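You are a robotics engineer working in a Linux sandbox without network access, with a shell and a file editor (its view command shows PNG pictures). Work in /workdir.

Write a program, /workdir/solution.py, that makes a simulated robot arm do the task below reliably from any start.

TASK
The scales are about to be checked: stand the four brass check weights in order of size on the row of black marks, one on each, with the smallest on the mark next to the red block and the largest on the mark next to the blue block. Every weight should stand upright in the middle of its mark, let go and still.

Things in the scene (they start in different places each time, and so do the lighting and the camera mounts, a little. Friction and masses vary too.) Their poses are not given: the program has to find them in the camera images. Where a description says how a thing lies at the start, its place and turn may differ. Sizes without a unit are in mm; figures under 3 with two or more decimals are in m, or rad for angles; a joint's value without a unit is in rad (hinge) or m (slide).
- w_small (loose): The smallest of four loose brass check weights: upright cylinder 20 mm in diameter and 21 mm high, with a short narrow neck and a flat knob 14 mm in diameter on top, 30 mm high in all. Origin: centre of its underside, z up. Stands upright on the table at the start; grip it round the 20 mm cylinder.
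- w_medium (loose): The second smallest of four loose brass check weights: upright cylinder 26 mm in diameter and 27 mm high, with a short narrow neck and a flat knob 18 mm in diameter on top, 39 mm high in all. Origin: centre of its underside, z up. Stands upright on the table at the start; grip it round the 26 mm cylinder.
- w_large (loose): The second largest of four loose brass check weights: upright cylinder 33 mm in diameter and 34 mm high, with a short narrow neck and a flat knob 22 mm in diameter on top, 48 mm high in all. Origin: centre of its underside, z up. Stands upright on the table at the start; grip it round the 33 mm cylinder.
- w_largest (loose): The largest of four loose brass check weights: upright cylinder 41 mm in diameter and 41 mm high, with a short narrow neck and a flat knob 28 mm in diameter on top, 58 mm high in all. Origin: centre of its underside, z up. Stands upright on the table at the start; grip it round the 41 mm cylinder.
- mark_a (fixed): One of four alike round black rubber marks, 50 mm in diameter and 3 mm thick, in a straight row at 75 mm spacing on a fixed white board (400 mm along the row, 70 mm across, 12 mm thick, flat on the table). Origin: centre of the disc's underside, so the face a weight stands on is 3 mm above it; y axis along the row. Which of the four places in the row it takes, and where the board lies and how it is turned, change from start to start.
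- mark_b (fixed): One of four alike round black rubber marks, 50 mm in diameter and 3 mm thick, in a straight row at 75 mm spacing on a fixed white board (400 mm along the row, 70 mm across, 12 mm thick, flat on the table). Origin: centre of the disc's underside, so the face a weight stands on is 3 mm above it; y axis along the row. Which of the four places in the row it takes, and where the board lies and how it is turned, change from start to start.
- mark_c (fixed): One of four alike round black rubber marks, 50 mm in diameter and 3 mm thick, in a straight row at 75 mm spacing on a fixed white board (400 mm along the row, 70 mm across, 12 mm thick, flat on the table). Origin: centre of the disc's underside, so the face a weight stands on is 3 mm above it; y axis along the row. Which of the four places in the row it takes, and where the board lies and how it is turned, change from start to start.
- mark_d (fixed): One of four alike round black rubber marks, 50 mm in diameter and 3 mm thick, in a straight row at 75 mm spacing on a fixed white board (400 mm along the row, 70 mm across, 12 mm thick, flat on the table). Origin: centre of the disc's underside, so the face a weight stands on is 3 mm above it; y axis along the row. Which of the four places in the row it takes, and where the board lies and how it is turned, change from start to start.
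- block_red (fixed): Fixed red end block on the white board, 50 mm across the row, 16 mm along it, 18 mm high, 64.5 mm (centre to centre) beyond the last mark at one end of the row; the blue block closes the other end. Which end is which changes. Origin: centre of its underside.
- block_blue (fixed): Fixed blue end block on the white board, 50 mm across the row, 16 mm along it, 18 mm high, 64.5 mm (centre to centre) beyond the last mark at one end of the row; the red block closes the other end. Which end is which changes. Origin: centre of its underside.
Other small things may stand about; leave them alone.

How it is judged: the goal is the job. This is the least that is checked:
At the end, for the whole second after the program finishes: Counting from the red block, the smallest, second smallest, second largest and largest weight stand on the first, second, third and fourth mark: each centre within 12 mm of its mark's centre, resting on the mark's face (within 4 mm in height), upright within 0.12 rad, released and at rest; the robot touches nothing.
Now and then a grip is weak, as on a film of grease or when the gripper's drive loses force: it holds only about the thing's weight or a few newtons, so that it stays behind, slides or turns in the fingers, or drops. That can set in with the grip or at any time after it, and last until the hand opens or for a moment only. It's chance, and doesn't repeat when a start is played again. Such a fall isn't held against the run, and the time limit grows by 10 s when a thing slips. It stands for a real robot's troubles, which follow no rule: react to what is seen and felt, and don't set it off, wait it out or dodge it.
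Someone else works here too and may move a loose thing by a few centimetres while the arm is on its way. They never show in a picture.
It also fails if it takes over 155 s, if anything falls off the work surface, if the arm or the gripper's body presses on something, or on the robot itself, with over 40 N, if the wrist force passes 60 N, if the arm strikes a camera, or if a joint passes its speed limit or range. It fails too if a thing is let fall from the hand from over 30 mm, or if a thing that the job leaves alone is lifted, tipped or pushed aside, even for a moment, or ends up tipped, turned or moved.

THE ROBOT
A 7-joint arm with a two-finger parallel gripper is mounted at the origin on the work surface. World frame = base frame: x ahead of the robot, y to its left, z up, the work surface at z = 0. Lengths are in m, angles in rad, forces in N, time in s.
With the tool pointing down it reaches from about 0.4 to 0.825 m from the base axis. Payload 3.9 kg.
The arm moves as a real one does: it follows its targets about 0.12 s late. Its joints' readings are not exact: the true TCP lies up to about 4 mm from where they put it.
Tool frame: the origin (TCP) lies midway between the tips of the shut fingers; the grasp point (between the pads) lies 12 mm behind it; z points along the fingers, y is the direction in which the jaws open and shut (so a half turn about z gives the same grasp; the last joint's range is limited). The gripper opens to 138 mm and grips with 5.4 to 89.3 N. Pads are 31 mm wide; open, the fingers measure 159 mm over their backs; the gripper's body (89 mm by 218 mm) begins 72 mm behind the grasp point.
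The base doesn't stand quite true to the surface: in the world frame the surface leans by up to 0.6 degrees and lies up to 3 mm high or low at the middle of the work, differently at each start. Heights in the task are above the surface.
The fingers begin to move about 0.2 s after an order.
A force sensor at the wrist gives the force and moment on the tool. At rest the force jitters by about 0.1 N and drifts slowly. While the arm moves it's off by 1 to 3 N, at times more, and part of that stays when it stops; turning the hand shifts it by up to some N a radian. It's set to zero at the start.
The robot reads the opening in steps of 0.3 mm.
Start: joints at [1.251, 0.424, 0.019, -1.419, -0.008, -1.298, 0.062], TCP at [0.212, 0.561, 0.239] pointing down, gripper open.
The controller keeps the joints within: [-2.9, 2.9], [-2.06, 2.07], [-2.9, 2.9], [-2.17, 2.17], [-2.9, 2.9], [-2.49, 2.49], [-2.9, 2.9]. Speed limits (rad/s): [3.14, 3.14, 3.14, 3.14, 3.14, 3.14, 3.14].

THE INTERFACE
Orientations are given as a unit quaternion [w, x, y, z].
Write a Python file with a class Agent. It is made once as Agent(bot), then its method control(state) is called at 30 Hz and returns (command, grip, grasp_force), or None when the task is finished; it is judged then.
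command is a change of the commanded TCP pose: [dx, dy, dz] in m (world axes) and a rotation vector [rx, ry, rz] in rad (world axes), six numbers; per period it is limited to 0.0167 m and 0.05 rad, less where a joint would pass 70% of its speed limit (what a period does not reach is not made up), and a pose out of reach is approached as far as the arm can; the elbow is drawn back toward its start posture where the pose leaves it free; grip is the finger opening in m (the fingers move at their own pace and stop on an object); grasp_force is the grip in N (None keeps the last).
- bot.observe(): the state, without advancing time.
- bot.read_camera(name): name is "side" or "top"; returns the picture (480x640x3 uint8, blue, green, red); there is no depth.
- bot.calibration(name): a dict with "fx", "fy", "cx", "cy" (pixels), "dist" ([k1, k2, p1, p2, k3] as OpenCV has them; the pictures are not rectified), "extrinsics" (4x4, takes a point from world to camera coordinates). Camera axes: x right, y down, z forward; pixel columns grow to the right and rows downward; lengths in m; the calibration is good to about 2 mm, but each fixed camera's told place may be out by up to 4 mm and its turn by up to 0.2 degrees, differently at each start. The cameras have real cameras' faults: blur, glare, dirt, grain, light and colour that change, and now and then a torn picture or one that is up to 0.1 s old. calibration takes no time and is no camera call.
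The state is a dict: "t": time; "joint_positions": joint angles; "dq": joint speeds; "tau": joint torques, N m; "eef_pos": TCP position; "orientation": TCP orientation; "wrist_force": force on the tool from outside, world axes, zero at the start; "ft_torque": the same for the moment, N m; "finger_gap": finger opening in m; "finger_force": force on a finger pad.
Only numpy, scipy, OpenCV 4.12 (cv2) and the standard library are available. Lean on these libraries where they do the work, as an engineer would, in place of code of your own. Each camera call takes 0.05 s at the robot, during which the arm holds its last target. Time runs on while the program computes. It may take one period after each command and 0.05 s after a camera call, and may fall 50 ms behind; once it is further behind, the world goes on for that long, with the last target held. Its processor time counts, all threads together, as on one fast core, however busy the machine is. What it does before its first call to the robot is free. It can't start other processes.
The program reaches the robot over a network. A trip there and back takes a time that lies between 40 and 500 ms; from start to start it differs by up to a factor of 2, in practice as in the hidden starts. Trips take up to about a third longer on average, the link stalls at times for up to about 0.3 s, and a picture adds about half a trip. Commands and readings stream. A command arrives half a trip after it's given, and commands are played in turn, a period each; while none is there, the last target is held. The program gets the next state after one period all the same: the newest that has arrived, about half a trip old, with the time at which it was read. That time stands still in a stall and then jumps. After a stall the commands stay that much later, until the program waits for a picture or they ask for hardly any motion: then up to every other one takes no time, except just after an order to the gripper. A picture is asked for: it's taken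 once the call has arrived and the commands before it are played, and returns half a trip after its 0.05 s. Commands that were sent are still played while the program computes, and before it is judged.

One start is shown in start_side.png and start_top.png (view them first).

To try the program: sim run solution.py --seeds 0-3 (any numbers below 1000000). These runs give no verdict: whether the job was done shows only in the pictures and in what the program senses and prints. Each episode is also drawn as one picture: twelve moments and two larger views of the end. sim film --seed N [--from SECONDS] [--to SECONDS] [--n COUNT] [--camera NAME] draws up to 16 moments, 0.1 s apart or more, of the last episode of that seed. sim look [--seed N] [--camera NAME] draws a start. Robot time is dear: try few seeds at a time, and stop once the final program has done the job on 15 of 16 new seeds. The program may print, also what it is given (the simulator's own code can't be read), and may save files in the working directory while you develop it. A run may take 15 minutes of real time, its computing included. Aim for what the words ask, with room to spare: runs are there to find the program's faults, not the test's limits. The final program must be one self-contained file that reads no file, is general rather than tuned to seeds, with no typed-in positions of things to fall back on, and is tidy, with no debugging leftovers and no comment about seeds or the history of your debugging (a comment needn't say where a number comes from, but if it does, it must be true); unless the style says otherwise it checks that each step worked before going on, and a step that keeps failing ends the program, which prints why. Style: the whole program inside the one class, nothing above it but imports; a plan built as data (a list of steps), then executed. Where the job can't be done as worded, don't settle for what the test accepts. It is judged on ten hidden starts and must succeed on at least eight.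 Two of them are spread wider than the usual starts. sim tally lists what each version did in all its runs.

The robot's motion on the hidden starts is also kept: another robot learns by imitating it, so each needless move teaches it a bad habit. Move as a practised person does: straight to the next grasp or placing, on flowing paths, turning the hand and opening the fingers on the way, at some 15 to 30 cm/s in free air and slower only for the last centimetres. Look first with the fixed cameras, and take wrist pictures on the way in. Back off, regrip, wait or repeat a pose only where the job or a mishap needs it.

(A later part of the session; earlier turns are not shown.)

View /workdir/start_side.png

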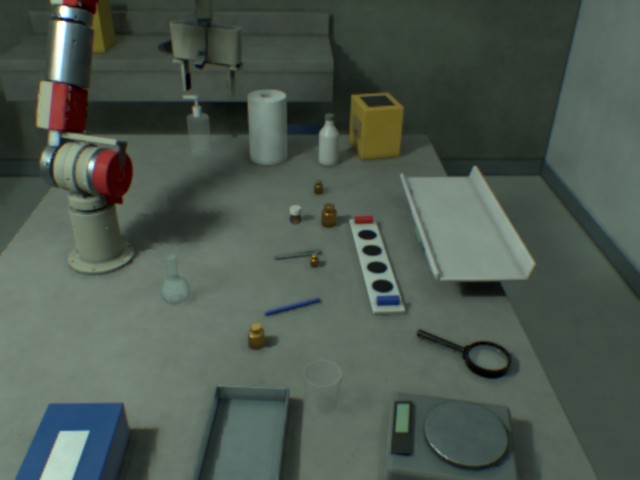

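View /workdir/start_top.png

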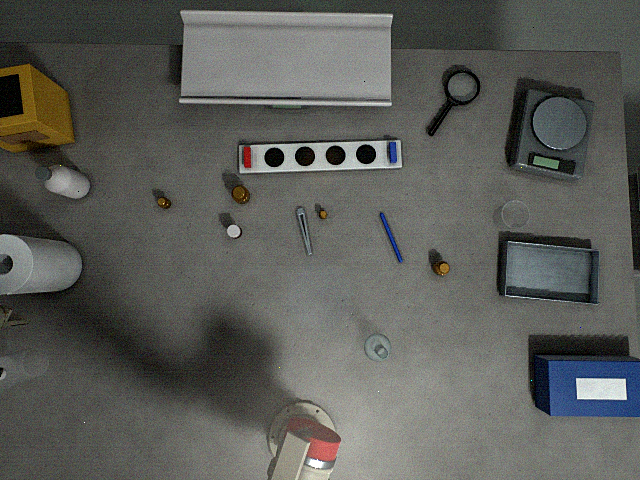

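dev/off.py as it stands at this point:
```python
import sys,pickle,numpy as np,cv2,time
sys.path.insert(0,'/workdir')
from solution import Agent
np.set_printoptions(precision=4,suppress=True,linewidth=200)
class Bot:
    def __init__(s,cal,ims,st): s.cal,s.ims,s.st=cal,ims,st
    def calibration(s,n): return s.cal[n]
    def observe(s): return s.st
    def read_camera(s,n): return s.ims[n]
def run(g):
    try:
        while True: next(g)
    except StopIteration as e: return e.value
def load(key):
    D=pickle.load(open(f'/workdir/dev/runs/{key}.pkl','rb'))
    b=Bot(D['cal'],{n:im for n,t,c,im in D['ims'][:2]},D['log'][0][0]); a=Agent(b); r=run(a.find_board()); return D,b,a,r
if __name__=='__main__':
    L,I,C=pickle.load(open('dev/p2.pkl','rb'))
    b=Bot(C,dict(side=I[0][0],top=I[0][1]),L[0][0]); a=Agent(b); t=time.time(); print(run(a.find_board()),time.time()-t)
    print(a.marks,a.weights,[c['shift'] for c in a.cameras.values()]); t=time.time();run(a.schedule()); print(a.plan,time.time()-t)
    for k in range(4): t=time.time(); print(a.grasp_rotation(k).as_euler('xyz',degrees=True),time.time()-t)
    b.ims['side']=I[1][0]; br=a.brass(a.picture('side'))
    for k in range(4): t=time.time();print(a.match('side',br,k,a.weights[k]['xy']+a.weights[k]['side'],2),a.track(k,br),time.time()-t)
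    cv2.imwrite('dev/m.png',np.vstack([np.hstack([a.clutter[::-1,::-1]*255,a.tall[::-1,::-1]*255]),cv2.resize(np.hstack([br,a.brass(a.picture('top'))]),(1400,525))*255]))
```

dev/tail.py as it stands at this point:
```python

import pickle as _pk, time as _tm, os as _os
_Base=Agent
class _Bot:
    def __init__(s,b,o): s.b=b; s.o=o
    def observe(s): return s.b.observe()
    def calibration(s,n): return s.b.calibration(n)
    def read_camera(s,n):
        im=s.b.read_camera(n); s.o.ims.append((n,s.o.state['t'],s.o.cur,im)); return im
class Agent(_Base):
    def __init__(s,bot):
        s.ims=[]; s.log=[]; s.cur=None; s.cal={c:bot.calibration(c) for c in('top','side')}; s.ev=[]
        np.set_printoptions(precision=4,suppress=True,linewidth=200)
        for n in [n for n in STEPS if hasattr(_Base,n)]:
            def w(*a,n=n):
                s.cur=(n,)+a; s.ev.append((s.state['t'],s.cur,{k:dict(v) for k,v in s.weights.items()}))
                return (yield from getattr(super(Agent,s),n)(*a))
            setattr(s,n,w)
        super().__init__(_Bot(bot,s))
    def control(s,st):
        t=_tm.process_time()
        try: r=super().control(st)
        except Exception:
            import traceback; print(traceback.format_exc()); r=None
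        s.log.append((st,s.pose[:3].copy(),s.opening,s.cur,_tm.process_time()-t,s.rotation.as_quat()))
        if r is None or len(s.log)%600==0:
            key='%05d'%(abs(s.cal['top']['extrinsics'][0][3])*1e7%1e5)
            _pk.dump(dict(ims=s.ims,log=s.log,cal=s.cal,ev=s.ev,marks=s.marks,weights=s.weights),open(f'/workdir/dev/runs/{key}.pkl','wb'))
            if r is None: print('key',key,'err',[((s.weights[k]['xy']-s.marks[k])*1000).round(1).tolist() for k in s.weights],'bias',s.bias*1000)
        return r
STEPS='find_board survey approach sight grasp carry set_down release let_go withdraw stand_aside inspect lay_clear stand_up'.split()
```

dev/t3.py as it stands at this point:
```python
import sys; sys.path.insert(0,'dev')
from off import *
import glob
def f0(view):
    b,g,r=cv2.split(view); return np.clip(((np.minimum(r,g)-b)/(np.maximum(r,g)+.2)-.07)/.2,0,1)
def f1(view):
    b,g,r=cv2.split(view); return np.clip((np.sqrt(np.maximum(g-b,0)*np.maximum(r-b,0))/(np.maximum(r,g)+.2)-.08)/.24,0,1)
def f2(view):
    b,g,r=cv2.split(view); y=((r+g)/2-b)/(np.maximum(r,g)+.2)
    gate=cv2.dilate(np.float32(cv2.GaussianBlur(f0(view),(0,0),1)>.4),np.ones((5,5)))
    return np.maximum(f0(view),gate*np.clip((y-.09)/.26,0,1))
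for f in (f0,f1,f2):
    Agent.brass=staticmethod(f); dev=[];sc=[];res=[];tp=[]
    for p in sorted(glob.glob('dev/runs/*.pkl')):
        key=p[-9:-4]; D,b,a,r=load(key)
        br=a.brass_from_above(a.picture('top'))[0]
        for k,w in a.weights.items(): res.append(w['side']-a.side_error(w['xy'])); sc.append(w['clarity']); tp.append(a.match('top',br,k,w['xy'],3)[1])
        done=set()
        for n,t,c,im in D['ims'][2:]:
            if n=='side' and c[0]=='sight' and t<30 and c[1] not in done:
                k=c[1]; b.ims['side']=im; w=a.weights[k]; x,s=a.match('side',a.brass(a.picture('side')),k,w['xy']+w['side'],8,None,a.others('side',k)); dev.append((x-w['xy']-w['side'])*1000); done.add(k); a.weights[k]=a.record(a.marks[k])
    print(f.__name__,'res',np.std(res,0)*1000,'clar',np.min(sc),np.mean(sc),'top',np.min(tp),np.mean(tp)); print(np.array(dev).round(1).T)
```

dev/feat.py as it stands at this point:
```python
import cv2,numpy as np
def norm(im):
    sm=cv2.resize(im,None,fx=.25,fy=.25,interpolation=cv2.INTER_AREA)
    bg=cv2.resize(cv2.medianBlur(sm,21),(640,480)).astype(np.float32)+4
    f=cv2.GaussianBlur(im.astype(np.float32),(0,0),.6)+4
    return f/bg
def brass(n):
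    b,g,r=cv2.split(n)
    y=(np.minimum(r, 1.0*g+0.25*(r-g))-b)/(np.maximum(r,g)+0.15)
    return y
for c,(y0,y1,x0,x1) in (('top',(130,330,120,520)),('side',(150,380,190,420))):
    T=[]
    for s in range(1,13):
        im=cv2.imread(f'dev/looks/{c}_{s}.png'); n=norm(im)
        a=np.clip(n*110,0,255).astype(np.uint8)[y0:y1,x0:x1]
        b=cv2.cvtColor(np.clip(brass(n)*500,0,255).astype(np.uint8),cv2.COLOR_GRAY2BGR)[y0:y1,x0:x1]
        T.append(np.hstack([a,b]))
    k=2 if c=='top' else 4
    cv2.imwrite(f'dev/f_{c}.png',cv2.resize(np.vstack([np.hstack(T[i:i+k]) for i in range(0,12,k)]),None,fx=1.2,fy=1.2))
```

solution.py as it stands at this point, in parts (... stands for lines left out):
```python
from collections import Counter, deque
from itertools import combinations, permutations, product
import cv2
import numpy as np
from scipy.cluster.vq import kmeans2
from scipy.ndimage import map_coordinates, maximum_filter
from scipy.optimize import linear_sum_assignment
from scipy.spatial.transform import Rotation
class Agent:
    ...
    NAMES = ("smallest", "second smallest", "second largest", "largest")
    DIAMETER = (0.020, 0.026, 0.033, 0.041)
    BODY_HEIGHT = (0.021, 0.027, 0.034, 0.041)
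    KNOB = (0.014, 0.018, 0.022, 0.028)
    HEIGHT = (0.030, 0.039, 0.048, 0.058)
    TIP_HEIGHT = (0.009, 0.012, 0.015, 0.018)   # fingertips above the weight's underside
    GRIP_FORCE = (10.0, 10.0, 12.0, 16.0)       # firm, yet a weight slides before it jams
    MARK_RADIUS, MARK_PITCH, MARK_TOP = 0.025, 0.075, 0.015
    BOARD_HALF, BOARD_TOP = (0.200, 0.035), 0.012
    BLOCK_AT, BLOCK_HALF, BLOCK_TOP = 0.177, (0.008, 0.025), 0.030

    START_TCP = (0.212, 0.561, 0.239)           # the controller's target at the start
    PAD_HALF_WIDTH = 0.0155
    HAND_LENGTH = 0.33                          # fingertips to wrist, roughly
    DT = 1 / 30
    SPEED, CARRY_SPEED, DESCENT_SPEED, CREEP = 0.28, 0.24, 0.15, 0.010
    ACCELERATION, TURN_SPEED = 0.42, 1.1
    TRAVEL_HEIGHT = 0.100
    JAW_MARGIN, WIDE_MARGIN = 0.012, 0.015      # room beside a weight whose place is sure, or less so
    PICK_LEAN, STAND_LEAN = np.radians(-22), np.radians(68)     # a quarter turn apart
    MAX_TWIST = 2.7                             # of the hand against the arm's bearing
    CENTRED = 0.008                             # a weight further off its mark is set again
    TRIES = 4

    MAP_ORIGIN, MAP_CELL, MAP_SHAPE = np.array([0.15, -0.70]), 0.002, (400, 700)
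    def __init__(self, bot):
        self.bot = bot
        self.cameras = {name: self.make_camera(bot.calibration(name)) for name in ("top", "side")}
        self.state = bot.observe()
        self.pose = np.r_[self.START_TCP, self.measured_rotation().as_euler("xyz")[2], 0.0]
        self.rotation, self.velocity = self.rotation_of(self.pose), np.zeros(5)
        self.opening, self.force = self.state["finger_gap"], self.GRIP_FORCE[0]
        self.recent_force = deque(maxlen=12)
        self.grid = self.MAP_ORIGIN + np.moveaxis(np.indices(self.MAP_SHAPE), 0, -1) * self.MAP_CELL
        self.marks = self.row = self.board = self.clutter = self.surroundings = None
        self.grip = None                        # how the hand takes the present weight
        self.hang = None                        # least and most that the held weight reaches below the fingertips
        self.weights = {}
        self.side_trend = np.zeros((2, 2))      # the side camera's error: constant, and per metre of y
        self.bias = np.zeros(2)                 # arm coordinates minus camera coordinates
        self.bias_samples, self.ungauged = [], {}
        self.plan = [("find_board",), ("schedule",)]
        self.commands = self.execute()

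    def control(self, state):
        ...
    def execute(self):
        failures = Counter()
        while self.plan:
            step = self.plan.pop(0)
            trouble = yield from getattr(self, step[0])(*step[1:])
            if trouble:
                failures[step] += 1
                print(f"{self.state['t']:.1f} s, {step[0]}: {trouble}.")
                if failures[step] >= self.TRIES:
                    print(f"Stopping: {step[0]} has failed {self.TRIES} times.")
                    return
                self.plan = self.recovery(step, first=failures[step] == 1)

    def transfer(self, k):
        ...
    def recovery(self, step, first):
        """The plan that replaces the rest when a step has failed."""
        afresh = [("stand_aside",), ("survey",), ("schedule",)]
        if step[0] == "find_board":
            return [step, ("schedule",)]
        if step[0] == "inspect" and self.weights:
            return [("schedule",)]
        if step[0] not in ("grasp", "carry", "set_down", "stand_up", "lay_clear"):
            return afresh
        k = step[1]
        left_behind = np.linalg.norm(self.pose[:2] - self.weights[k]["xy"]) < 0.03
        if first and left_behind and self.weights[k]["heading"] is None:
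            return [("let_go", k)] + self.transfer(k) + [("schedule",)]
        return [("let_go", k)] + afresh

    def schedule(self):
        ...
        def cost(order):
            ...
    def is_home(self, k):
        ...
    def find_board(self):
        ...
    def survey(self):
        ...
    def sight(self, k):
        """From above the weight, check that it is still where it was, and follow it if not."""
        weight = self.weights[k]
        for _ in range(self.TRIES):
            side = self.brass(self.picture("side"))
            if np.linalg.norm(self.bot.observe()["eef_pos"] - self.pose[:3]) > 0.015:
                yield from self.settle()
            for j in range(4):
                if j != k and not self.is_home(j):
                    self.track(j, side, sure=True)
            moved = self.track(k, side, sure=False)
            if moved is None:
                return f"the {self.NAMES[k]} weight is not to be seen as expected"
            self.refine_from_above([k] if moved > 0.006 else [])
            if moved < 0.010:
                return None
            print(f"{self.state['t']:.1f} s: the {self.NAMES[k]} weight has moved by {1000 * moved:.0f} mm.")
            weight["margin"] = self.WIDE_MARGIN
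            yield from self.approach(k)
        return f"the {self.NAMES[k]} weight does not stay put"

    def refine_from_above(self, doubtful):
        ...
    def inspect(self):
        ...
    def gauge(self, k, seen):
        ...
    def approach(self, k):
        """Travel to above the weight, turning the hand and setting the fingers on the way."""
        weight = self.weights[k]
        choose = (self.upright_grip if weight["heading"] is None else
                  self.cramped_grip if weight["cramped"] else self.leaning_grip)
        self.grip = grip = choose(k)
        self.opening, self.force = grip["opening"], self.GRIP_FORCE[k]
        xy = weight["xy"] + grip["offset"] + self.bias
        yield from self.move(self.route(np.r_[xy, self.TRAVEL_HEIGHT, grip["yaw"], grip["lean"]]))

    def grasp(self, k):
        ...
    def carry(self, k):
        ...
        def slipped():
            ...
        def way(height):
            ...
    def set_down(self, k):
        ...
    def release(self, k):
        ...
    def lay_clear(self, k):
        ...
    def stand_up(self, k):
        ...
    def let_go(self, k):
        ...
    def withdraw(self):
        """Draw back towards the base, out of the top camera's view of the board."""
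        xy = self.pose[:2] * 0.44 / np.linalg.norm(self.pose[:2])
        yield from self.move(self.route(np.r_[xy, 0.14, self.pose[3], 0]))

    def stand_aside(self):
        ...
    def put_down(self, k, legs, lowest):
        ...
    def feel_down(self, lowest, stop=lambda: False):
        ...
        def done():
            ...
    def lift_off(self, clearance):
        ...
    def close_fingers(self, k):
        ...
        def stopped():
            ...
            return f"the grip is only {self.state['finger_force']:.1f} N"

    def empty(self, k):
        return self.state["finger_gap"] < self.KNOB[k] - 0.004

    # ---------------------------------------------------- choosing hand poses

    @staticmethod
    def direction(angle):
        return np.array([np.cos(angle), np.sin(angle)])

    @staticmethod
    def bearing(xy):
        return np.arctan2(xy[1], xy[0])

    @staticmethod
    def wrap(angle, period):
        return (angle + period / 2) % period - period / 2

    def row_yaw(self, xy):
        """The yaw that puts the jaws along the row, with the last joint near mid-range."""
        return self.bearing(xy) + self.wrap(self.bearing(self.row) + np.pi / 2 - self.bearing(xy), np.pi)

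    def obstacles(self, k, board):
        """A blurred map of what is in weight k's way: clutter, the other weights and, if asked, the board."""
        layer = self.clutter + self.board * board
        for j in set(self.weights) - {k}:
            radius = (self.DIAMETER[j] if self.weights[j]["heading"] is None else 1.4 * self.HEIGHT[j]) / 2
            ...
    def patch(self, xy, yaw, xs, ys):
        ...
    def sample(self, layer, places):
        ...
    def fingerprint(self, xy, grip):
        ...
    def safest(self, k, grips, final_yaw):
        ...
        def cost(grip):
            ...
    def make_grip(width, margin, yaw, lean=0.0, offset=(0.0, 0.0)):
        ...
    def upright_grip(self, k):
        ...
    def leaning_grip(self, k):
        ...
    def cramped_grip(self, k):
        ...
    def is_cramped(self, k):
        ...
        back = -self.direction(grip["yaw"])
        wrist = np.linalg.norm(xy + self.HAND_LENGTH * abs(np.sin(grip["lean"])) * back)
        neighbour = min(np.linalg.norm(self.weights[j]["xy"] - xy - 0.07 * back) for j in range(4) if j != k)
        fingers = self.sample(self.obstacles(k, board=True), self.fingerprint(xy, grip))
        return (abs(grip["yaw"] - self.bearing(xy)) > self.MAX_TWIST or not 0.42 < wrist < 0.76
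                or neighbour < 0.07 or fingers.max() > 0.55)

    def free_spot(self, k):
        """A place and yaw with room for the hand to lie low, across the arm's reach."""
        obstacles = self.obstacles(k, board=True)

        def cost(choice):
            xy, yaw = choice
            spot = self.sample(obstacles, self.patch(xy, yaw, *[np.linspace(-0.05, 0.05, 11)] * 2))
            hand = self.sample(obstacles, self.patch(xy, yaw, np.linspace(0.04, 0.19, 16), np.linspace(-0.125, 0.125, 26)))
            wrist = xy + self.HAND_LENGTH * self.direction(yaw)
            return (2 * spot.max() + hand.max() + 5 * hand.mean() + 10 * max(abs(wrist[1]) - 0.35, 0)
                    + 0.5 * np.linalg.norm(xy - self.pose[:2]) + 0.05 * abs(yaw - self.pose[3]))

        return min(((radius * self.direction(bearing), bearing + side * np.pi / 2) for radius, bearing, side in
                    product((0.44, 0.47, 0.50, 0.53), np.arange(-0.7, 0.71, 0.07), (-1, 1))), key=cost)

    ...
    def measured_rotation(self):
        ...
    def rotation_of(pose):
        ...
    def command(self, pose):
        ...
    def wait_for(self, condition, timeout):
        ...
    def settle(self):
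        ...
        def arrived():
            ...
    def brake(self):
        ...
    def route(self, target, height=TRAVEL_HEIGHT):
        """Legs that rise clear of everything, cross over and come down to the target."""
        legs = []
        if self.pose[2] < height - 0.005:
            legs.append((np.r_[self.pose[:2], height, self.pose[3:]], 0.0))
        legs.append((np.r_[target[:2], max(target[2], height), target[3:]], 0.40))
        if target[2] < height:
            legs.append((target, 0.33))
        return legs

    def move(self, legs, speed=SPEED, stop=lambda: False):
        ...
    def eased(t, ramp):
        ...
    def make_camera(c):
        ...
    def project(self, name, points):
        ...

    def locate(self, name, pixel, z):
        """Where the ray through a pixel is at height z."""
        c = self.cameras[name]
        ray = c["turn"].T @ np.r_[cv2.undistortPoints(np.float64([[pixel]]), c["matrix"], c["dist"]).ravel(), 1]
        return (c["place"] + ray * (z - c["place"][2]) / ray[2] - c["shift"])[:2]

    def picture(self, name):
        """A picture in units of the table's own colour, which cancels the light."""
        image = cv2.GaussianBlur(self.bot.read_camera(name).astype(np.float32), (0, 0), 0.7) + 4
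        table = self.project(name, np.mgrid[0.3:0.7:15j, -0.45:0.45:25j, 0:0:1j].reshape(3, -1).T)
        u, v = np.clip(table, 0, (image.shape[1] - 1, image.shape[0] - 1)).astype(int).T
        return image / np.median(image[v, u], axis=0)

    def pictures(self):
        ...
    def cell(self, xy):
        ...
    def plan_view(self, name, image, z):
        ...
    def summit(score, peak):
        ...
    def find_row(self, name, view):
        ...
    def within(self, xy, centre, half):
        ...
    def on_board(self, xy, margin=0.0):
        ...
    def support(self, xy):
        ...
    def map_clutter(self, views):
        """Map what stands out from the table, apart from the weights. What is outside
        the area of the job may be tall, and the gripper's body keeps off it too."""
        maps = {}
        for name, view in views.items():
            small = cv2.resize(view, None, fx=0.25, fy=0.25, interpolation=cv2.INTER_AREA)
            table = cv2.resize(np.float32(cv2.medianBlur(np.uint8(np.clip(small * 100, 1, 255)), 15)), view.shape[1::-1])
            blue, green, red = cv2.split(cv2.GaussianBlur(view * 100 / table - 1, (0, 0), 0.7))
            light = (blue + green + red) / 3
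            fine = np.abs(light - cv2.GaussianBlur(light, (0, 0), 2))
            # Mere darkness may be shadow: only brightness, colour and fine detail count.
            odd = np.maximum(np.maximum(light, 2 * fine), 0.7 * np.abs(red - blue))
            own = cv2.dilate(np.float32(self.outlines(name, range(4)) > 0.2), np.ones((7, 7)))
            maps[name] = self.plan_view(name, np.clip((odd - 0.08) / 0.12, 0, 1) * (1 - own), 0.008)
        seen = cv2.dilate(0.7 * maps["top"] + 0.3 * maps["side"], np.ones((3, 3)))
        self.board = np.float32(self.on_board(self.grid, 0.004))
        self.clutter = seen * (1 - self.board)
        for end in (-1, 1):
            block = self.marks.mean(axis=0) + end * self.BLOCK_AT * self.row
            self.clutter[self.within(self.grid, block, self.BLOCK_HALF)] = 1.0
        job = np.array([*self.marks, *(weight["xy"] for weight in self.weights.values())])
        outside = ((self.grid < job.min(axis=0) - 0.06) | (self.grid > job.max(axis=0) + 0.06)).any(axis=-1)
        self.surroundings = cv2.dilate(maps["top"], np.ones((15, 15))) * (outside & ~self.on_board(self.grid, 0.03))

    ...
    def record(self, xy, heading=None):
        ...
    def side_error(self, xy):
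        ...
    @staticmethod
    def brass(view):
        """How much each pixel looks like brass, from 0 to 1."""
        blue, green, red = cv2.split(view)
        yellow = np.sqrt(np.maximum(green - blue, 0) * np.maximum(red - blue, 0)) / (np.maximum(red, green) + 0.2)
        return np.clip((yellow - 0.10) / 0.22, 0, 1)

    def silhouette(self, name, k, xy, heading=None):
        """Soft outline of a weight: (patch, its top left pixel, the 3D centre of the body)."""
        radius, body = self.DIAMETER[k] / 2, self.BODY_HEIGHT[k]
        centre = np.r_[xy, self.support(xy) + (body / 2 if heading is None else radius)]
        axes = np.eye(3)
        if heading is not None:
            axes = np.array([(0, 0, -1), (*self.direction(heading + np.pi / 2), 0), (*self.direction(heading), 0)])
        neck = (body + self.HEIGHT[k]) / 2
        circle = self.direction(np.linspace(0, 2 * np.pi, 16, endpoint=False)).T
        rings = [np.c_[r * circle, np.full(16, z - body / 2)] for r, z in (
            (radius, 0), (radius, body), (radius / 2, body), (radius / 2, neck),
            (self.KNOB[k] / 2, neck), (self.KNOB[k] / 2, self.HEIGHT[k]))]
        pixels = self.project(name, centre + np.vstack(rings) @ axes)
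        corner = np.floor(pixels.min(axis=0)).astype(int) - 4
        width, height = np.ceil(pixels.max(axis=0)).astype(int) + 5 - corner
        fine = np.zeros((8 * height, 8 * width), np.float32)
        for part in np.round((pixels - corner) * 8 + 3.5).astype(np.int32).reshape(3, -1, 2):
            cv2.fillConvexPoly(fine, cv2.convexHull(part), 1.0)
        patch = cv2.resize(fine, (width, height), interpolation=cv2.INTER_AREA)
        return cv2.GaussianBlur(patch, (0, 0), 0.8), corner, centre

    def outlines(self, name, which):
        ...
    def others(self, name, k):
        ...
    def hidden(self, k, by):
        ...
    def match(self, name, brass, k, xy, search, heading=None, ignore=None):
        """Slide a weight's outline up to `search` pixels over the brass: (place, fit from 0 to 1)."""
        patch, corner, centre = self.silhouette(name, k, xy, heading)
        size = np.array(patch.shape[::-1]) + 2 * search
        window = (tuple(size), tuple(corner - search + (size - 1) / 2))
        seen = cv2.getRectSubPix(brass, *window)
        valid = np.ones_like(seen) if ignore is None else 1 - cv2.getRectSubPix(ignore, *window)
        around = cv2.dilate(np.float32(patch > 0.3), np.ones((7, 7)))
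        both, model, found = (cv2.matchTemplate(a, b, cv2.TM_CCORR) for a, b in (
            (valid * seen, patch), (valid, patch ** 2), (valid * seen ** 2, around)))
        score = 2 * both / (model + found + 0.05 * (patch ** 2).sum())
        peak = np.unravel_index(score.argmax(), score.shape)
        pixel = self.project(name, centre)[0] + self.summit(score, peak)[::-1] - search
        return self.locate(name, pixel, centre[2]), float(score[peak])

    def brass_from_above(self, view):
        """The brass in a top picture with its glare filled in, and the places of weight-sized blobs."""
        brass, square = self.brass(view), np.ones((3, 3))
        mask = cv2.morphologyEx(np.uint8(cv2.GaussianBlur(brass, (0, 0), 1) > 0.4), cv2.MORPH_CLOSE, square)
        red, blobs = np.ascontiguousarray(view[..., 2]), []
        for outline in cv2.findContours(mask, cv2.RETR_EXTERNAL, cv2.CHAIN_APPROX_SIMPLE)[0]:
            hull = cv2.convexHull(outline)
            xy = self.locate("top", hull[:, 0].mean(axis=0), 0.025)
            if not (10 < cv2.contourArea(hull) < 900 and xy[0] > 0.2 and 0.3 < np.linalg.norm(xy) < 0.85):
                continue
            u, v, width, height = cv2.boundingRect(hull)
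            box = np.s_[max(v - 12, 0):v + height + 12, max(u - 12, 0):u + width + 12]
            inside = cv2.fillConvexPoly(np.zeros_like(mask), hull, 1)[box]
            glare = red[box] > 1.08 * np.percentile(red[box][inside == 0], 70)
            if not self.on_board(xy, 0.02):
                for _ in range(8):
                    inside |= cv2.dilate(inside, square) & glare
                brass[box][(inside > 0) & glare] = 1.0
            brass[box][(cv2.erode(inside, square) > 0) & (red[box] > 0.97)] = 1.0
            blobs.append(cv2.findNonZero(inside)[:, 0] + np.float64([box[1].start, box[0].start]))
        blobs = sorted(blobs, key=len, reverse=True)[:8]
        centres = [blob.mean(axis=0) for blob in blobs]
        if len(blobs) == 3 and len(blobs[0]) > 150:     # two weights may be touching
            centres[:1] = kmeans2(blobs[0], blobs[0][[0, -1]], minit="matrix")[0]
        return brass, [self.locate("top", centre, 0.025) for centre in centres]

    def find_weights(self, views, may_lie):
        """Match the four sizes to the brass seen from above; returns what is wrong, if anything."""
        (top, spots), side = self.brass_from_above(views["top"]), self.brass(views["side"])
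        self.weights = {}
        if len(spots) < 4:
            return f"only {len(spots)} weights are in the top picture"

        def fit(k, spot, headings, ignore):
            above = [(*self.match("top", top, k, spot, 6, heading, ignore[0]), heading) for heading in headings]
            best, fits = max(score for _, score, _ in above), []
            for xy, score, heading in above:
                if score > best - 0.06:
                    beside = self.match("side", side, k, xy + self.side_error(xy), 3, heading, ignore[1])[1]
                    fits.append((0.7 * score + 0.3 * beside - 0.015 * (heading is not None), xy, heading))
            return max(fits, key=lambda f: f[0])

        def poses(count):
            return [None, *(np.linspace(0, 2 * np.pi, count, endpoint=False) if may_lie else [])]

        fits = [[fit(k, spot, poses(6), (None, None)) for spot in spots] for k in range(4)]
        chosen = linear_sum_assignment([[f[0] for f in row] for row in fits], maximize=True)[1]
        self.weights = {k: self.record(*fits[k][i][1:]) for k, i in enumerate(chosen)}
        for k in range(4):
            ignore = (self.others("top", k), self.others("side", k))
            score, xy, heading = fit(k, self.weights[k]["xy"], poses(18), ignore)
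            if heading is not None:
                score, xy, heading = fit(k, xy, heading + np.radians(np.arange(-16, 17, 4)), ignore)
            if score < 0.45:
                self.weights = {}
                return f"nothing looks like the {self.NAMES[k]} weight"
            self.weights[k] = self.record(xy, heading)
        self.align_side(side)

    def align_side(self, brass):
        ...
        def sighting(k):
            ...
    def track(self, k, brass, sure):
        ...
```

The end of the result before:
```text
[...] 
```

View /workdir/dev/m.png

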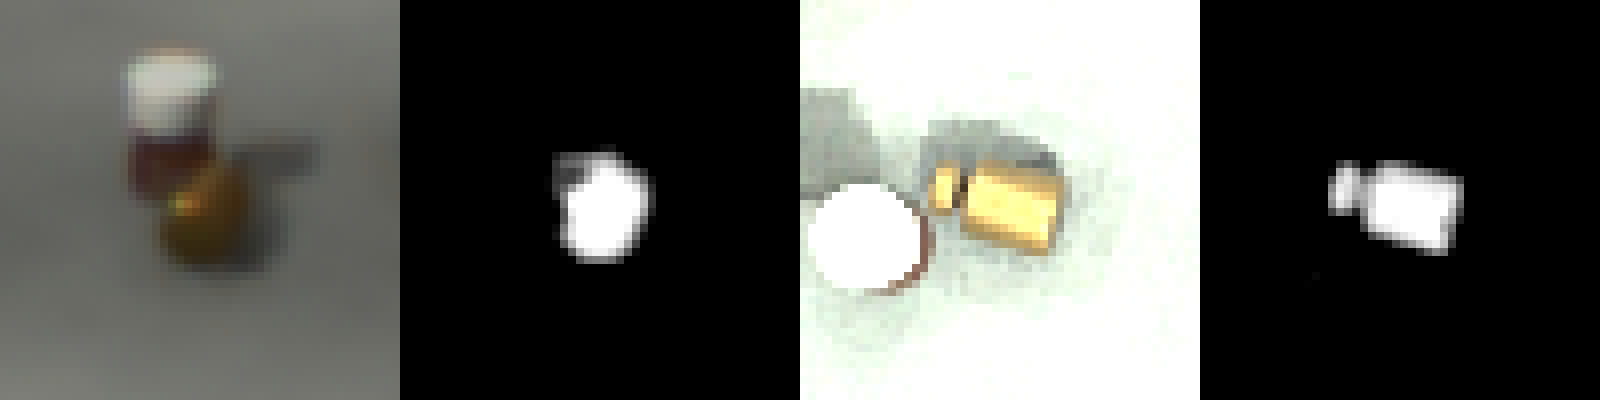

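```bash
cd /workdir; python3 - <<'E'
s=open('solution.py').read()
def rep(a,b):
    global s
    assert s.count(a)==1,(s.count(a),a); s=s.replace(a,b)
def between(a,b,new):
    global s
    i=s.index(a); j=s.index(b,i); s=s[:i]+new+s[j:]
between("    def picture(self","    def cell(",'''    def normalised(self, name, frame):
        """A picture in units of the table's own colour, which cancels the light."""
        image = cv2.GaussianBlur(frame.astype(np.float32), (0, 0), 0.7) + 4
        table = self.project(name, np.mgrid[0.3:0.7:15j, -0.45:0.45:25j, 0:0:1j].reshape(3, -1).T)
        u, v = np.clip(table, 0, (image.shape[1] - 1, image.shape[0] - 1)).astype(int).T
        return image / np.median(image[v, u], axis=0)

    def picture(self, name):
        return self.normalised(name, self.bot.read_camera(name))

    def pictures(self):
        """Both views. Glare wanders, so while it hides weights the darkest of several top pictures is kept."""
        side, frame = self.picture("side"), self.bot.read_camera("top")
        top = self.normalised("top", frame)
        for _ in range(4):
            if not self.washed_out(top) or len(self.blobs(self.yellowness(top), 0.17)) >= 4:
                break
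            frame = np.minimum(frame, self.bot.read_camera("top"))
            top = self.normalised("top", frame)
        return {"side": side, "top": top}

    @staticmethod
    def washed_out(view):
        """Whether the table itself is nearly as bright as the camera can show."""
        return view[..., 1].max() < 1.15

''')
between("    @staticmethod\n    def brass(","    def silhouette",'''    @staticmethod
    def yellowness(view):
        blue, green, red = cv2.split(view)
        return np.sqrt(np.maximum(green - blue, 0) * np.maximum(red - blue, 0)) / (np.maximum(red, green) + 0.2)

    def brass(self, view):
        """How much each pixel looks like brass, from 0 to 1, judged against the yellowest nearby."""
        yellow = self.yellowness(view)
        full = cv2.dilate(cv2.GaussianBlur(yellow, (0, 0), 1.5), np.ones((11, 11)))
        return np.clip((yellow / np.clip(full, 0.12 if self.washed_out(view) else 0.4, 0.5) - 0.2) / 0.44, 0, 1)

''')
between("    def brass_from_above","            u, v, width, height",'''    def blobs(self, image, level):
        """Weight-sized patches of a top picture that are within the arm's reach: (hull, place)."""
        mask = cv2.morphologyEx(np.uint8(cv2.GaussianBlur(image, (0, 0), 1) > level), cv2.MORPH_CLOSE, np.ones((3, 3)))
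        hulls = map(cv2.convexHull, cv2.findContours(mask, cv2.RETR_EXTERNAL, cv2.CHAIN_APPROX_SIMPLE)[0])
        found = [(hull, self.locate("top", hull[:, 0].mean(axis=0), 0.025))
                 for hull in hulls if 10 < cv2.contourArea(hull) < 900]
        return [(hull, xy) for hull, xy in found if xy[0] > 0.2 and 0.3 < np.linalg.norm(xy) < 0.85]

    def brass_from_above(self, view):
        """The brass in a top picture with its highlights filled in, and the places where weights may be."""
        brass, square = self.brass(view), np.ones((3, 3))
        red, blobs = view[..., 2], []
        for hull, xy in self.blobs(brass, 0.4):
''')
rep("np.zeros_like(mask), hull","np.zeros(brass.shape, np.uint8), hull")
rep("sorted(blobs, key=len, reverse=True)[:8]","sorted(blobs, key=len, reverse=True)[:10]")
rep('around = cv2.dilate(np.float32(patch > 0.3), np.ones((7, 7)))','around = cv2.dilate(np.float32(patch > 0.3), np.ones((13, 13) if name == "top" else (7, 7)))')
rep("corner = np.floor(pixels.min(axis=0)).astype(int) - 4","corner = np.floor(pixels.min(axis=0)).astype(int) - 6")
rep(".astype(int) + 5 - corner",".astype(int) + 7 - corner")
rep('''            best, fits = max(score for _, score, _ in above), []
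''','''            best, fits = max(score for _, score, _ in above), []
            doubt = 0.04 if np.linalg.norm(spot - self.marks[k]) < 0.012 else 0.01      # that it has fallen
''')
rep("- 0.015 * (heading is not None)","- doubt * (heading is not None)")
# route: keep off the inner reach limit
between("        legs.append((np.r_[target[:2], max(target[2], height)","        if target[2] < height:",'''        start = legs[-1][0] if legs else self.pose
        over = np.r_[target[:2], max(target[2], height), target[3:]]
        middle, overlap = (start + over) / 2, 0.40
        radius = np.linalg.norm(middle[:2])
        if radius < self.INNER_REACH and np.linalg.norm(over[:2] - start[:2]) > 0.35:
            middle[:2] *= (self.INNER_REACH + 0.04) / radius
            legs.append((middle, overlap))
            overlap = self.CARRY_SPEED / self.ACCELERATION
        legs.append((over, overlap))
''')
rep('"""Legs that rise clear of everything, cross over and come down to the target."""','"""Legs that rise clear of everything, cross over, round the base if need be, and come down."""')
rep("    TRAVEL_HEIGHT = 0.100\n","    TRAVEL_HEIGHT, INNER_REACH = 0.100, 0.44\n")
rep("self.pose[:2] * 0.44 /","self.pose[:2] * self.INNER_REACH /")
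rep("(0.44, 0.47, 0.50, 0.53)","(0.45, 0.48, 0.51, 0.54)")
# blocked
rep('''        self.grip = grip = choose(k)
''','''        self.grip = grip = choose(k)
        if self.is_out_of_reach(k):
            return f"the {self.NAMES[k]} weight has ended up where the hand cannot safely take it"
''')
rep('''    def free_spot(self''','''    def is_out_of_reach(self, k):
        """Whether a weight has rolled too far, or up against something outside the area of the job."""
        xy = self.weights[k]["xy"]
        crowding = self.sample(self.surroundings, self.fingerprint(xy, self.grip)).mean()
        return crowding > 0.45 or not 0.36 < np.linalg.norm(xy) < 0.825

    def free_spot(self''')
between("        job = np.array([*self.marks","        self.surroundings = cv2",'''        if self.outside is None:
            job = np.array([*self.marks, *(weight["xy"] for weight in self.weights.values())])
            beyond = (self.grid < job.min(axis=0) - 0.09) | (self.grid > job.max(axis=0) + (0.04, 0.09))
            self.outside = beyond.any(axis=-1) & ~self.on_board(self.grid, 0.02)
''')
rep("* (outside & ~self.on_board(self.grid, 0.03))","* self.outside")
rep("self.clutter = self.surroundings = None","self.clutter = self.outside = self.surroundings = None")
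rep('''                if failures[step] >= self.TRIES:''','''                if failures[step] >= (2 if step[0] == "approach" else self.TRIES):''')
rep('has failed {self.TRIES} times','has failed {failures[step]} times')
rep('''            yield from self.approach(k)
''','''            trouble = yield from self.approach(k)
            if trouble:
                return trouble
''')
open('solution.py','w').write(s)
s=open('dev/tail.py').read().replace("len(s.log)%600==0","len(s.log)%600==0 or np.linalg.norm(st['wrist_force'])>38"); open('dev/tail.py','w').write(s)
E
cat > dev/t4.py <<'E'
import sys,glob; sys.path.insert(0,'dev')
from off import *
class Seq(Bot):
    def read_camera(s,n):
        q=s.ims[n]; return q.pop(0) if len(q)>1 else q[0]
for p in sorted(glob.glob('dev/runs/*.pkl')):
    D=pickle.load(open(p,'rb')); I=D['ims']; groups={}
    for n,t,c,im in I:
        if c[0] in('find_board','survey','inspect'): groups.setdefault((round(t),c[0]),{'top':[],'side':[]})[n].append(im)
    b=Seq(D['cal'],None,D['log'][0][0]); a=Agent(b); print(p)
    for (t,c),g in groups.items():
        b.ims={k:list(v) for k,v in g.items()}; t0=time.time()
        if c=='find_board': r=run(a.find_board())
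        else: r=a.find_weights(a.pictures(),True)
        t0=time.time()-t0; b.ims={k:list(v) for k,v in g.items()}; v=a.pictures(); top,sp=a.brass_from_above(v['top'])
        print('  ',t,c,r,'%.1fs'%t0,len(sp),[('H%.0f'%(1000*np.linalg.norm(w['xy']-a.marks[k])) if a.is_home(k) else w['xy'].round(3).tolist(),w['heading'] and round(float(w['heading']),1),round(a.match('top',top,k,w['xy'],3,w['heading'])[1],2)) for k,w in a.weights.items()])
E
python3 dev/t4.py;  python3 - <<'E'
import sys; sys.path.insert(0,'dev')
from off import *
from scipy.optimize import linear_sum_assignment as L
D,b,a,r=load('56312'); T=[];U=[]
for s in range(1,25):
    b.ims={c:cv2.imread(f'dev/looks/{c}_{s}.png') for c in('top','side')}
    v=a.pictures(); row=a.find_row('top',v['top'])
    a.marks=row[0]+np.outer(np.arange(4)-1.5,row[1])*.075; a.row=row[1]
    br,sp=a.brass_from_above(v['top'])
    M=np.array([[a.match('top',br,k,p,6)[1] for p in sp] for k in range(4)])
    c=L(M,maximize=True)[1]
    print(s,len(sp),M[range(4),c].round(2),M[:,c].argmax(0),[(sp[i].round(2).tolist(),float(M[:,i].max().round(2))) for i in range(len(sp)) if i not in c])
E
```

```text
dev/runs/25754.pkl
   0 find_board None 0.7s 4 [([0.476, 0.403], None, 0.95), ([0.513, -0.245], None, 0.95), ([0.492, 0.108], None, 0.96), ([0.52, -0.177], None, 0.95)]
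   34 inspect None 2.5s 4 [([0.631, 0.112], None, 0.93), ('H1', None, 0.95), ('H1', None, 0.96), ('H7', None, 0.95)]
   44 inspect None 2.6s 4 [('H1', None, 0.94), ('H1', None, 0.95), ('H1', None, 0.96), ('H7', None, 0.95)]
dev/runs/33958.pkl
   0 find_board None 1.0s 5 [([0.422, -0.182], None, 0.95), ([0.375, 0.19], None, 0.95), ([0.363, -0.41], None, 0.96), ([0.541, 0.196], None, 0.94)]
   11 survey None 4.5s 9 [([0.422, -0.182], None, 0.96), ([0.449, 0.135], 1.3, 0.93), ([0.363, -0.41], None, 0.96), ([0.541, 0.196], None, 0.96)]
   50 inspect nothing looks like the smallest weight 2.5s 4 []
   53 survey None 4.4s 7 [([0.491, 0.641], None, 0.77), ([0.545, -0.071], 2.7, 0.81), ('H2', None, 0.95), ('H2', None, 0.93)]
dev/runs/55716.pkl
   0 find_board None 0.9s 6 [([0.394, -0.357], None, 0.96), ([0.48, 0.122], None, 0.96), ([0.509, -0.081], None, 0.95), ([0.455, 0.413], None, 0.96)]
   39 inspect None 4.9s 10 [('H3', None, 0.93), ('H2', None, 0.95), ('H1', None, 0.96), ('H3', None, 0.96)]
dev/runs/56312.pkl
   0 find_board None 0.9s 6 [([0.422, 0.033], None, 0.96), ([0.424, -0.071], None, 0.96), ([0.349, 0.319], None, 0.96), ([0.374, -0.202], None, 0.96)]
   34 survey None 2.4s 4 [('H2', None, 0.95), ('H1', None, 0.96), ('H2', None, 0.96), ('H3', None, 0.96)]
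dev/runs/59320.pkl
   0 find_board None 0.8s 4 [([0.318, 0.347], None, 0.94), ([0.464, -0.207], None, 0.96), ([0.509, 0.059], None, 0.95), ([0.513, -0.018], None, 0.95)]
   36 inspect None 2.5s 4 [('H5', None, 0.95), ('H1', None, 0.96), ('H2', None, 0.95), ('H2', None, 0.95)]
dev/runs/62150.pkl
   0 find_board None 0.9s 5 [([0.544, 0.206], None, 0.95), ([0.483, -0.332], None, 0.96), ([0.421, 0.374], None, 0.96), ([0.404, -0.203], None, 0.96)]
   35 inspect None 2.4s 4 [('H2', None, 0.94), ('H3', None, 0.95), ('H1', None, 0.96), ('H4', None, 0.96)]
dev/runs/64667.pkl
   0 find_board None 0.9s 6 [([0.48, 0.181], None, 0.93), ([0.492, 0.316], None, 0.96), ([0.436, 0.018], None, 0.96), ([0.488, -0.327], None, 0.95)]
   19 survey None 3.7s 5 [([0.554, 0.172], np.float64(0.0), 0.94), ('H3', None, 0.94), ([0.436, 0.018], None, 0.96), ([0.488, -0.327], None, 0.95)]
   73 inspect None 2.9s 5 [('H2', None, 0.94), ('H3', None, 0.94), ('H1', None, 0.93), ('H1', None, 0.94)]
dev/runs/78997.pkl
   0 find_board None 0.7s 4 [([0.478, -0.117], None, 0.94), ([0.466, 0.016], None, 0.95), ([0.532, -0.397], None, 0.96), ([0.408, 0.334], None, 0.96)]
   27 survey None 2.8s 4 [([0.512, -0.126], 5.4, 0.95), ('H0', None, 0.96), ([0.532, -0.397], None, 0.96), ('H1', None, 0.95)]
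   57 survey None 2.3s 4 [([0.38, -0.319], None, 0.95), ('H0', None, 0.95), ([0.532, -0.397], None, 0.96), ('H1', None, 0.95)]
   76 inspect None 5.1s 10 [([0.322, 0.563], 1.2, 0.92), ([0.589, 0.061], None, 0.84), ([0.592, 0.135], None, 0.87), ([0.61, 0.302], None, 0.9)]
dev/runs/85784.pkl
   0 find_board nothing looks like the second smallest weight 1.1s 10 []
   20 survey nothing looks like the second largest weight 7.1s 10 []
   58 survey nothing looks like the smallest weight 4.4s 10 []
   69 inspect nothing looks like the smallest weight 4.5s 10 []
dev/runs/91111.pkl
   0 find_board None 0.6s 4 [([0.418, 0.351], None, 0.96), ([0.413, -0.135], None, 0.96), ([0.476, 0.175], None, 0.96), ([0.537, -0.376], None, 0.96)]
   22 survey None 2.5s 4 [('H4', None, 0.94), ([0.413, -0.135], None, 0.96), ([0.768, 0.071], 4.7, 0.91), ([0.536, -0.374], None, 0.95)]
1 4 [0.93 0.94 0.94 0.94] [0 1 2 3] []
2 5 [0.95 0.94 0.95 0.95] [0 1 2 3] [([0.28, 0.69], 0.58)]
3 6 [0.94 0.94 0.95 0.94] [0 1 2 3] [([0.3, 0.63], 0.54), ([0.22, 0.7], 0.6)]
4 5 [0.94 0.94 0.96 0.95] [0 1 2 3] [([0.28, 0.66], 0.57)]
5 4 [0.92 0.95 0.95 0.95] [0 1 2 3] []
6 5 [0.92 0.94 0.96 0.95] [0 1 2 3] [([0.26, 0.7], 0.63)]
7 5 [0.95 0.95 0.96 0.96] [0 1 2 3] [([0.28, 0.69], 0.58)]
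8 5 [0.94 0.94 0.96 0.96] [0 1 2 3] [([0.27, 0.68], 0.73)]
9 10 [0.48 0.6  0.73 0.86] [2 1 3 3] [([0.3, 0.26], 0.46), ([0.32, 0.22], 0.4), ([0.2, 0.33], 0.38), ([0.48, 0.54], 0.43), ([0.23, -0.61], 0.49), ([0.26, -0.54], 0.4)]
10 4 [0.94 0.95 0.96 0.95] [0 1 2 3] []
11 9 [0.93 0.95 0.96 0.93] [0 1 2 3] [([0.45, 0.69], 0.73), ([0.44, 0.14], 0.85), ([0.4, 0.7], 0.62), ([0.55, 0.62], 0.5), ([0.55, 0.05], 0.53)]
12 4 [0.94 0.95 0.95 0.94] [0 1 2 3] []
13 6 [0.93 0.95 0.95 0.94] [0 1 2 3] [([0.23, 0.69], 0.51), ([0.26, 0.67], 0.47)]
14 4 [0.93 0.93 0.95 0.96] [0 1 2 3] []
15 4 [0.94 0.95 0.96 0.95] [0 1 2 3] []
16 4 [0.94 0.95 0.96 0.95] [0 1 2 3] []
17 4 [0.93 0.93 0.95 0.96] [0 1 2 3] []
18 5 [0.93 0.94 0.95 0.95] [0 1 2 3] [([0.43, 0.22], 0.83)]
19 4 [0.94 0.95 0.95 0.96] [0 1 2 3] []
20 4 [0.94 0.94 0.95 0.94] [0 1 2 3] []
21 4 [0.94 0.95 0.96 0.95] [0 1 2 3] []
22 5 [0.92 0.94 0.95 0.96] [0 1 2 3] [([0.27, 0.69], 0.68)]
23 8 [0.93 0.95 0.95 0.96] [0 1 2 3] [([0.67, -0.13], 0.74), ([0.31, 0.67], 0.76), ([0.66, -0.06], 0.67), ([0.42, 0.66], 0.51)]
24 8 [0.93 0.95 0.96 0.95] [0 1 2 3] [([0.44, 0.55], 0.59), ([0.77, -0.13], 0.49), ([0.61, 0.42], 0.54), ([0.77, -0.03], 0.46)]
```

```bash
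cd /workdir; python3 - <<'E'
s=open('solution.py').read()
def rep(a,b):
    global s
    assert s.count(a)==1,(s.count(a),a); s=s.replace(a,b)
def between(a,b,new):
    global s
    i=s.index(a); j=s.index(b,i); s=s[:i]+new+s[j:]
between("    def brass(self","    def silhouette",'''    def brass(self, view, faintest=0.45):
        """How much each pixel looks like brass, from 0 to 1, judged against the yellowest nearby."""
        yellow = self.yellowness(view)
        full = cv2.dilate(cv2.GaussianBlur(yellow, (0, 0), 1.5), np.ones((11, 11)))
        return np.clip((yellow / np.clip(full, faintest, 0.5) - 0.2) / 0.44, 0, 1)

    def faintest_brass(self, view):
        """How yellow the least yellow of the four weights is in a top picture, roughly."""
        if not self.washed_out(view):
            return 0.45
        yellow = self.yellowness(view)
        return next((level for level in (0.45, 0.33, 0.24, 0.17) if len(self.blobs(yellow, 0.7 * level)) >= 4), 0.12)

''')
rep("if not self.washed_out(top) or len(self.blobs(self.yellowness(top), 0.17)) >= 4:","if self.faintest_brass(top) > 0.2:")
rep("brass, square = self.brass(view), np","brass, square = self.brass(view, self.faintest_brass(view)), np")
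rep('''        return image / np.median(image[v, u], axis=0)
''','''        blue, green, red = cv2.split(image)
        clipped = np.minimum(np.minimum(blue, green), red) > 250
        image /= np.median(image[v, u], axis=0)
        image[clipped] = image[clipped].mean(axis=1, keepdims=True)     # clipped white has no colour
        return image
''')
rep("if score < 0.45:","if score < 0.6:")
rep("for k in range(4) if self.weights else []","") if 0 else None
rep('''        fits = [[fit(k, spot, poses(6), (None, None)) for spot in spots] for k in range(4)]
''','''        fits = [[fit(k, spot, poses(8), (None, None)) for spot in spots] for k in range(4)]
''') if 0 else None
open('solution.py','w').write(s)
E
python3 dev/t4.py;  python3 - <<'E'
import sys; sys.path.insert(0,'dev')
from off import *
from scipy.optimize import linear_sum_assignment as L
D,b,a,r=load('56312'); T=[];U=[]
for s in (5,9,11,17,18,23,24):
    b.ims={c:cv2.imread(f'dev/looks/{c}_{s}.png') for c in('top','side')}
    v=a.pictures(); row=a.find_row('top',v['top'])
    a.marks=row[0]+np.outer(np.arange(4)-1.5,row[1])*.075; a.row=row[1]
    br,sp=a.brass_from_above(v['top'])
    M=np.array([[a.match('top',br,k,p,6)[1] for p in sp] for k in range(4)])
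    c=L(M,maximize=True)[1]
    print(s,a.faintest_brass(v['top']),len(sp),M[range(4),c].round(2),M[:,c].argmax(0),[(sp[i].round(2).tolist(),float(M[:,i].max().round(2))) for i in range(len(sp)) if i not in c])
import cProfile,pstats
D,b,a,r=load('62150'); b.ims={n:im for n,t,c,im in D['ims'] if c[0]=='inspect'}
cProfile.run('a.find_weights(a.pictures(),True)','/tmp/p'); pstats.Stats('/tmp/p').sort_stats('tottime').print_stats(7)
E
```

```text
dev/runs/25754.pkl
   0 find_board None 0.7s 4 [([0.476, 0.403], None, 0.95), ([0.513, -0.245], None, 0.95), ([0.492, 0.108], None, 0.96), ([0.52, -0.177], None, 0.95)]
   34 inspect None 2.6s 4 [([0.631, 0.112], None, 0.94), ('H1', None, 0.95), ('H1', None, 0.96), ('H7', None, 0.95)]
   44 inspect None 2.6s 4 [('H1', None, 0.94), ('H1', None, 0.95), ('H1', None, 0.96), ('H7', None, 0.95)]
dev/runs/33958.pkl
   0 find_board None 0.9s 4 [([0.422, -0.182], None, 0.95), ([0.375, 0.191], None, 0.94), ([0.363, -0.41], None, 0.95), ([0.541, 0.197], None, 0.93)]
   11 survey None 2.6s 4 [([0.422, -0.182], None, 0.95), ([0.449, 0.135], 1.3, 0.96), ([0.363, -0.41], None, 0.96), ([0.541, 0.197], None, 0.94)]
   50 inspect nothing looks like the smallest weight 2.5s 4 []
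   53 survey nothing looks like the smallest weight 3.8s 7 []
dev/runs/55716.pkl
   0 find_board None 0.7s 5 [([0.394, -0.358], None, 0.96), ([0.48, 0.122], None, 0.96), ([0.509, -0.081], None, 0.95), ([0.455, 0.413], None, 0.96)]
   39 inspect None 2.9s 5 [('H3', None, 0.93), ('H2', None, 0.95), ('H1', None, 0.96), ('H3', None, 0.96)]
dev/runs/56312.pkl
   0 find_board None 0.7s 4 [([0.422, 0.034], None, 0.94), ([0.424, -0.071], None, 0.94), ([0.349, 0.319], None, 0.96), ([0.374, -0.202], None, 0.96)]
   34 survey None 2.5s 4 [('H2', None, 0.95), ('H1', None, 0.96), ('H2', None, 0.96), ('H3', None, 0.96)]
dev/runs/59320.pkl
   0 find_board None 0.7s 4 [([0.318, 0.347], None, 0.94), ([0.464, -0.207], None, 0.96), ([0.509, 0.059], None, 0.94), ([0.513, -0.018], None, 0.95)]
   36 inspect None 2.8s 4 [('H5', None, 0.96), ('H1', None, 0.96), ('H2', None, 0.94), ('H1', None, 0.95)]
dev/runs/62150.pkl
   0 find_board None 0.6s 4 [([0.544, 0.206], None, 0.95), ([0.483, -0.332], None, 0.96), ([0.421, 0.374], None, 0.96), ([0.404, -0.203], None, 0.96)]
   35 inspect None 1.9s 4 [('H2', None, 0.94), ('H3', None, 0.95), ('H1', None, 0.96), ('H4', None, 0.96)]
dev/runs/64667.pkl
   0 find_board None 0.6s 6 [([0.48, 0.181], None, 0.93), ([0.492, 0.316], None, 0.96), ([0.436, 0.018], None, 0.96), ([0.488, -0.327], None, 0.95)]
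   19 survey None 2.9s 4 [([0.554, 0.172], np.float64(0.0), 0.94), ('H3', None, 0.94), ([0.436, 0.018], None, 0.96), ([0.488, -0.327], None, 0.96)]
   73 inspect None 2.9s 4 [('H2', None, 0.94), ('H3', None, 0.94), ('H1', None, 0.93), ('H1', None, 0.94)]
dev/runs/78997.pkl
   0 find_board None 0.9s 4 [([0.478, -0.117], None, 0.94), ([0.466, 0.016], None, 0.95), ([0.532, -0.397], None, 0.95), ([0.408, 0.334], None, 0.95)]
   27 survey None 2.5s 4 [([0.512, -0.126], 5.4, 0.94), ('H0', None, 0.96), ([0.532, -0.397], None, 0.95), ('H1', None, 0.95)]
   57 survey None 1.9s 4 [([0.38, -0.319], None, 0.94), ('H0', None, 0.95), ([0.532, -0.397], None, 0.95), ('H1', None, 0.94)]
   76 inspect None 1.9s 4 [('H2', None, 0.95), ('H0', None, 0.94), ('H4', None, 0.92), ('H1', None, 0.93)]
dev/runs/85784.pkl
   0 find_board None 0.9s 5 [([0.5, 0.097], None, 0.94), ([0.46, -0.051], None, 0.95), ([0.518, 0.154], None, 0.95), ([0.336, -0.374], None, 0.95)]
   20 survey None 3.6s 5 [('H2', None, 0.94), ([0.46, -0.051], None, 0.96), ([0.518, 0.154], None, 0.94), ([0.449, -0.301], 0.1, 0.95)]
   58 survey None 2.8s 4 [('H1', None, 0.89), ([0.453, -0.049], None, 0.95), ('H3', None, 0.93), ('H3', None, 0.95)]
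   69 inspect None 2.9s 5 [('H1', None, 0.92), ('H2', None, 0.92), ('H4', None, 0.95), ('H3', None, 0.94)]
dev/runs/91111.pkl
   0 find_board None 0.7s 4 [([0.418, 0.351], None, 0.96), ([0.413, -0.135], None, 0.96), ([0.475, 0.175], None, 0.96), ([0.537, -0.376], None, 0.96)]
   22 survey None 2.8s 4 [('H4', None, 0.95), ([0.413, -0.135], None, 0.96), ([0.767, 0.071], 4.7, 0.92), ([0.536, -0.374], None, 0.94)]
5 0.45 4 [0.92 0.94 0.94 0.95] [0 1 2 3] []
9 0.33 6 [0.94 0.95 0.95 0.94] [0 1 2 3] [([0.69, -0.18], 0.71), ([0.24, 0.68], 0.41)]
11 0.33 4 [0.94 0.95 0.95 0.93] [0 1 2 3] []
17 0.45 4 [0.92 0.89 0.94 0.96] [0 0 2 3] []
18 0.33 5 [0.94 0.94 0.95 0.95] [0 1 2 3] [([0.31, 0.66], 0.56)]
23 0.45 6 [0.93 0.95 0.95 0.96] [0 1 2 3] [([0.79, 0.01], 0.64), ([0.67, -0.13], 0.68)]
24 0.45 6 [0.93 0.95 0.96 0.95] [0 1 2 3] [([0.46, 0.54], 0.56), ([0.41, 0.57], 0.64)]
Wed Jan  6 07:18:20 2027    /tmp/p

         99715 function calls in 2.616 seconds

   Ordered by: internal time
   List reduced from 192 to 7 due to restriction <7>

   ncalls  tottime  percall  cumtime  percall filename:lineno(function)
      720    1.791    0.002    1.791    0.002 {matchTemplate}
      530    0.149    0.000    0.149    0.000 {projectPoints}
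      240    0.070    0.000    2.442    0.010 /workdir/solution.py:792(match)
      288    0.064    0.000    0.416    0.001 /workdir/solution.py:749(silhouette)
     1448    0.030    0.000    0.030    0.000 {method 'reduce' of 'numpy.ufunc' objects}
      530    0.029    0.000    0.191    0.000 /workdir/solution.py:597(project)
```

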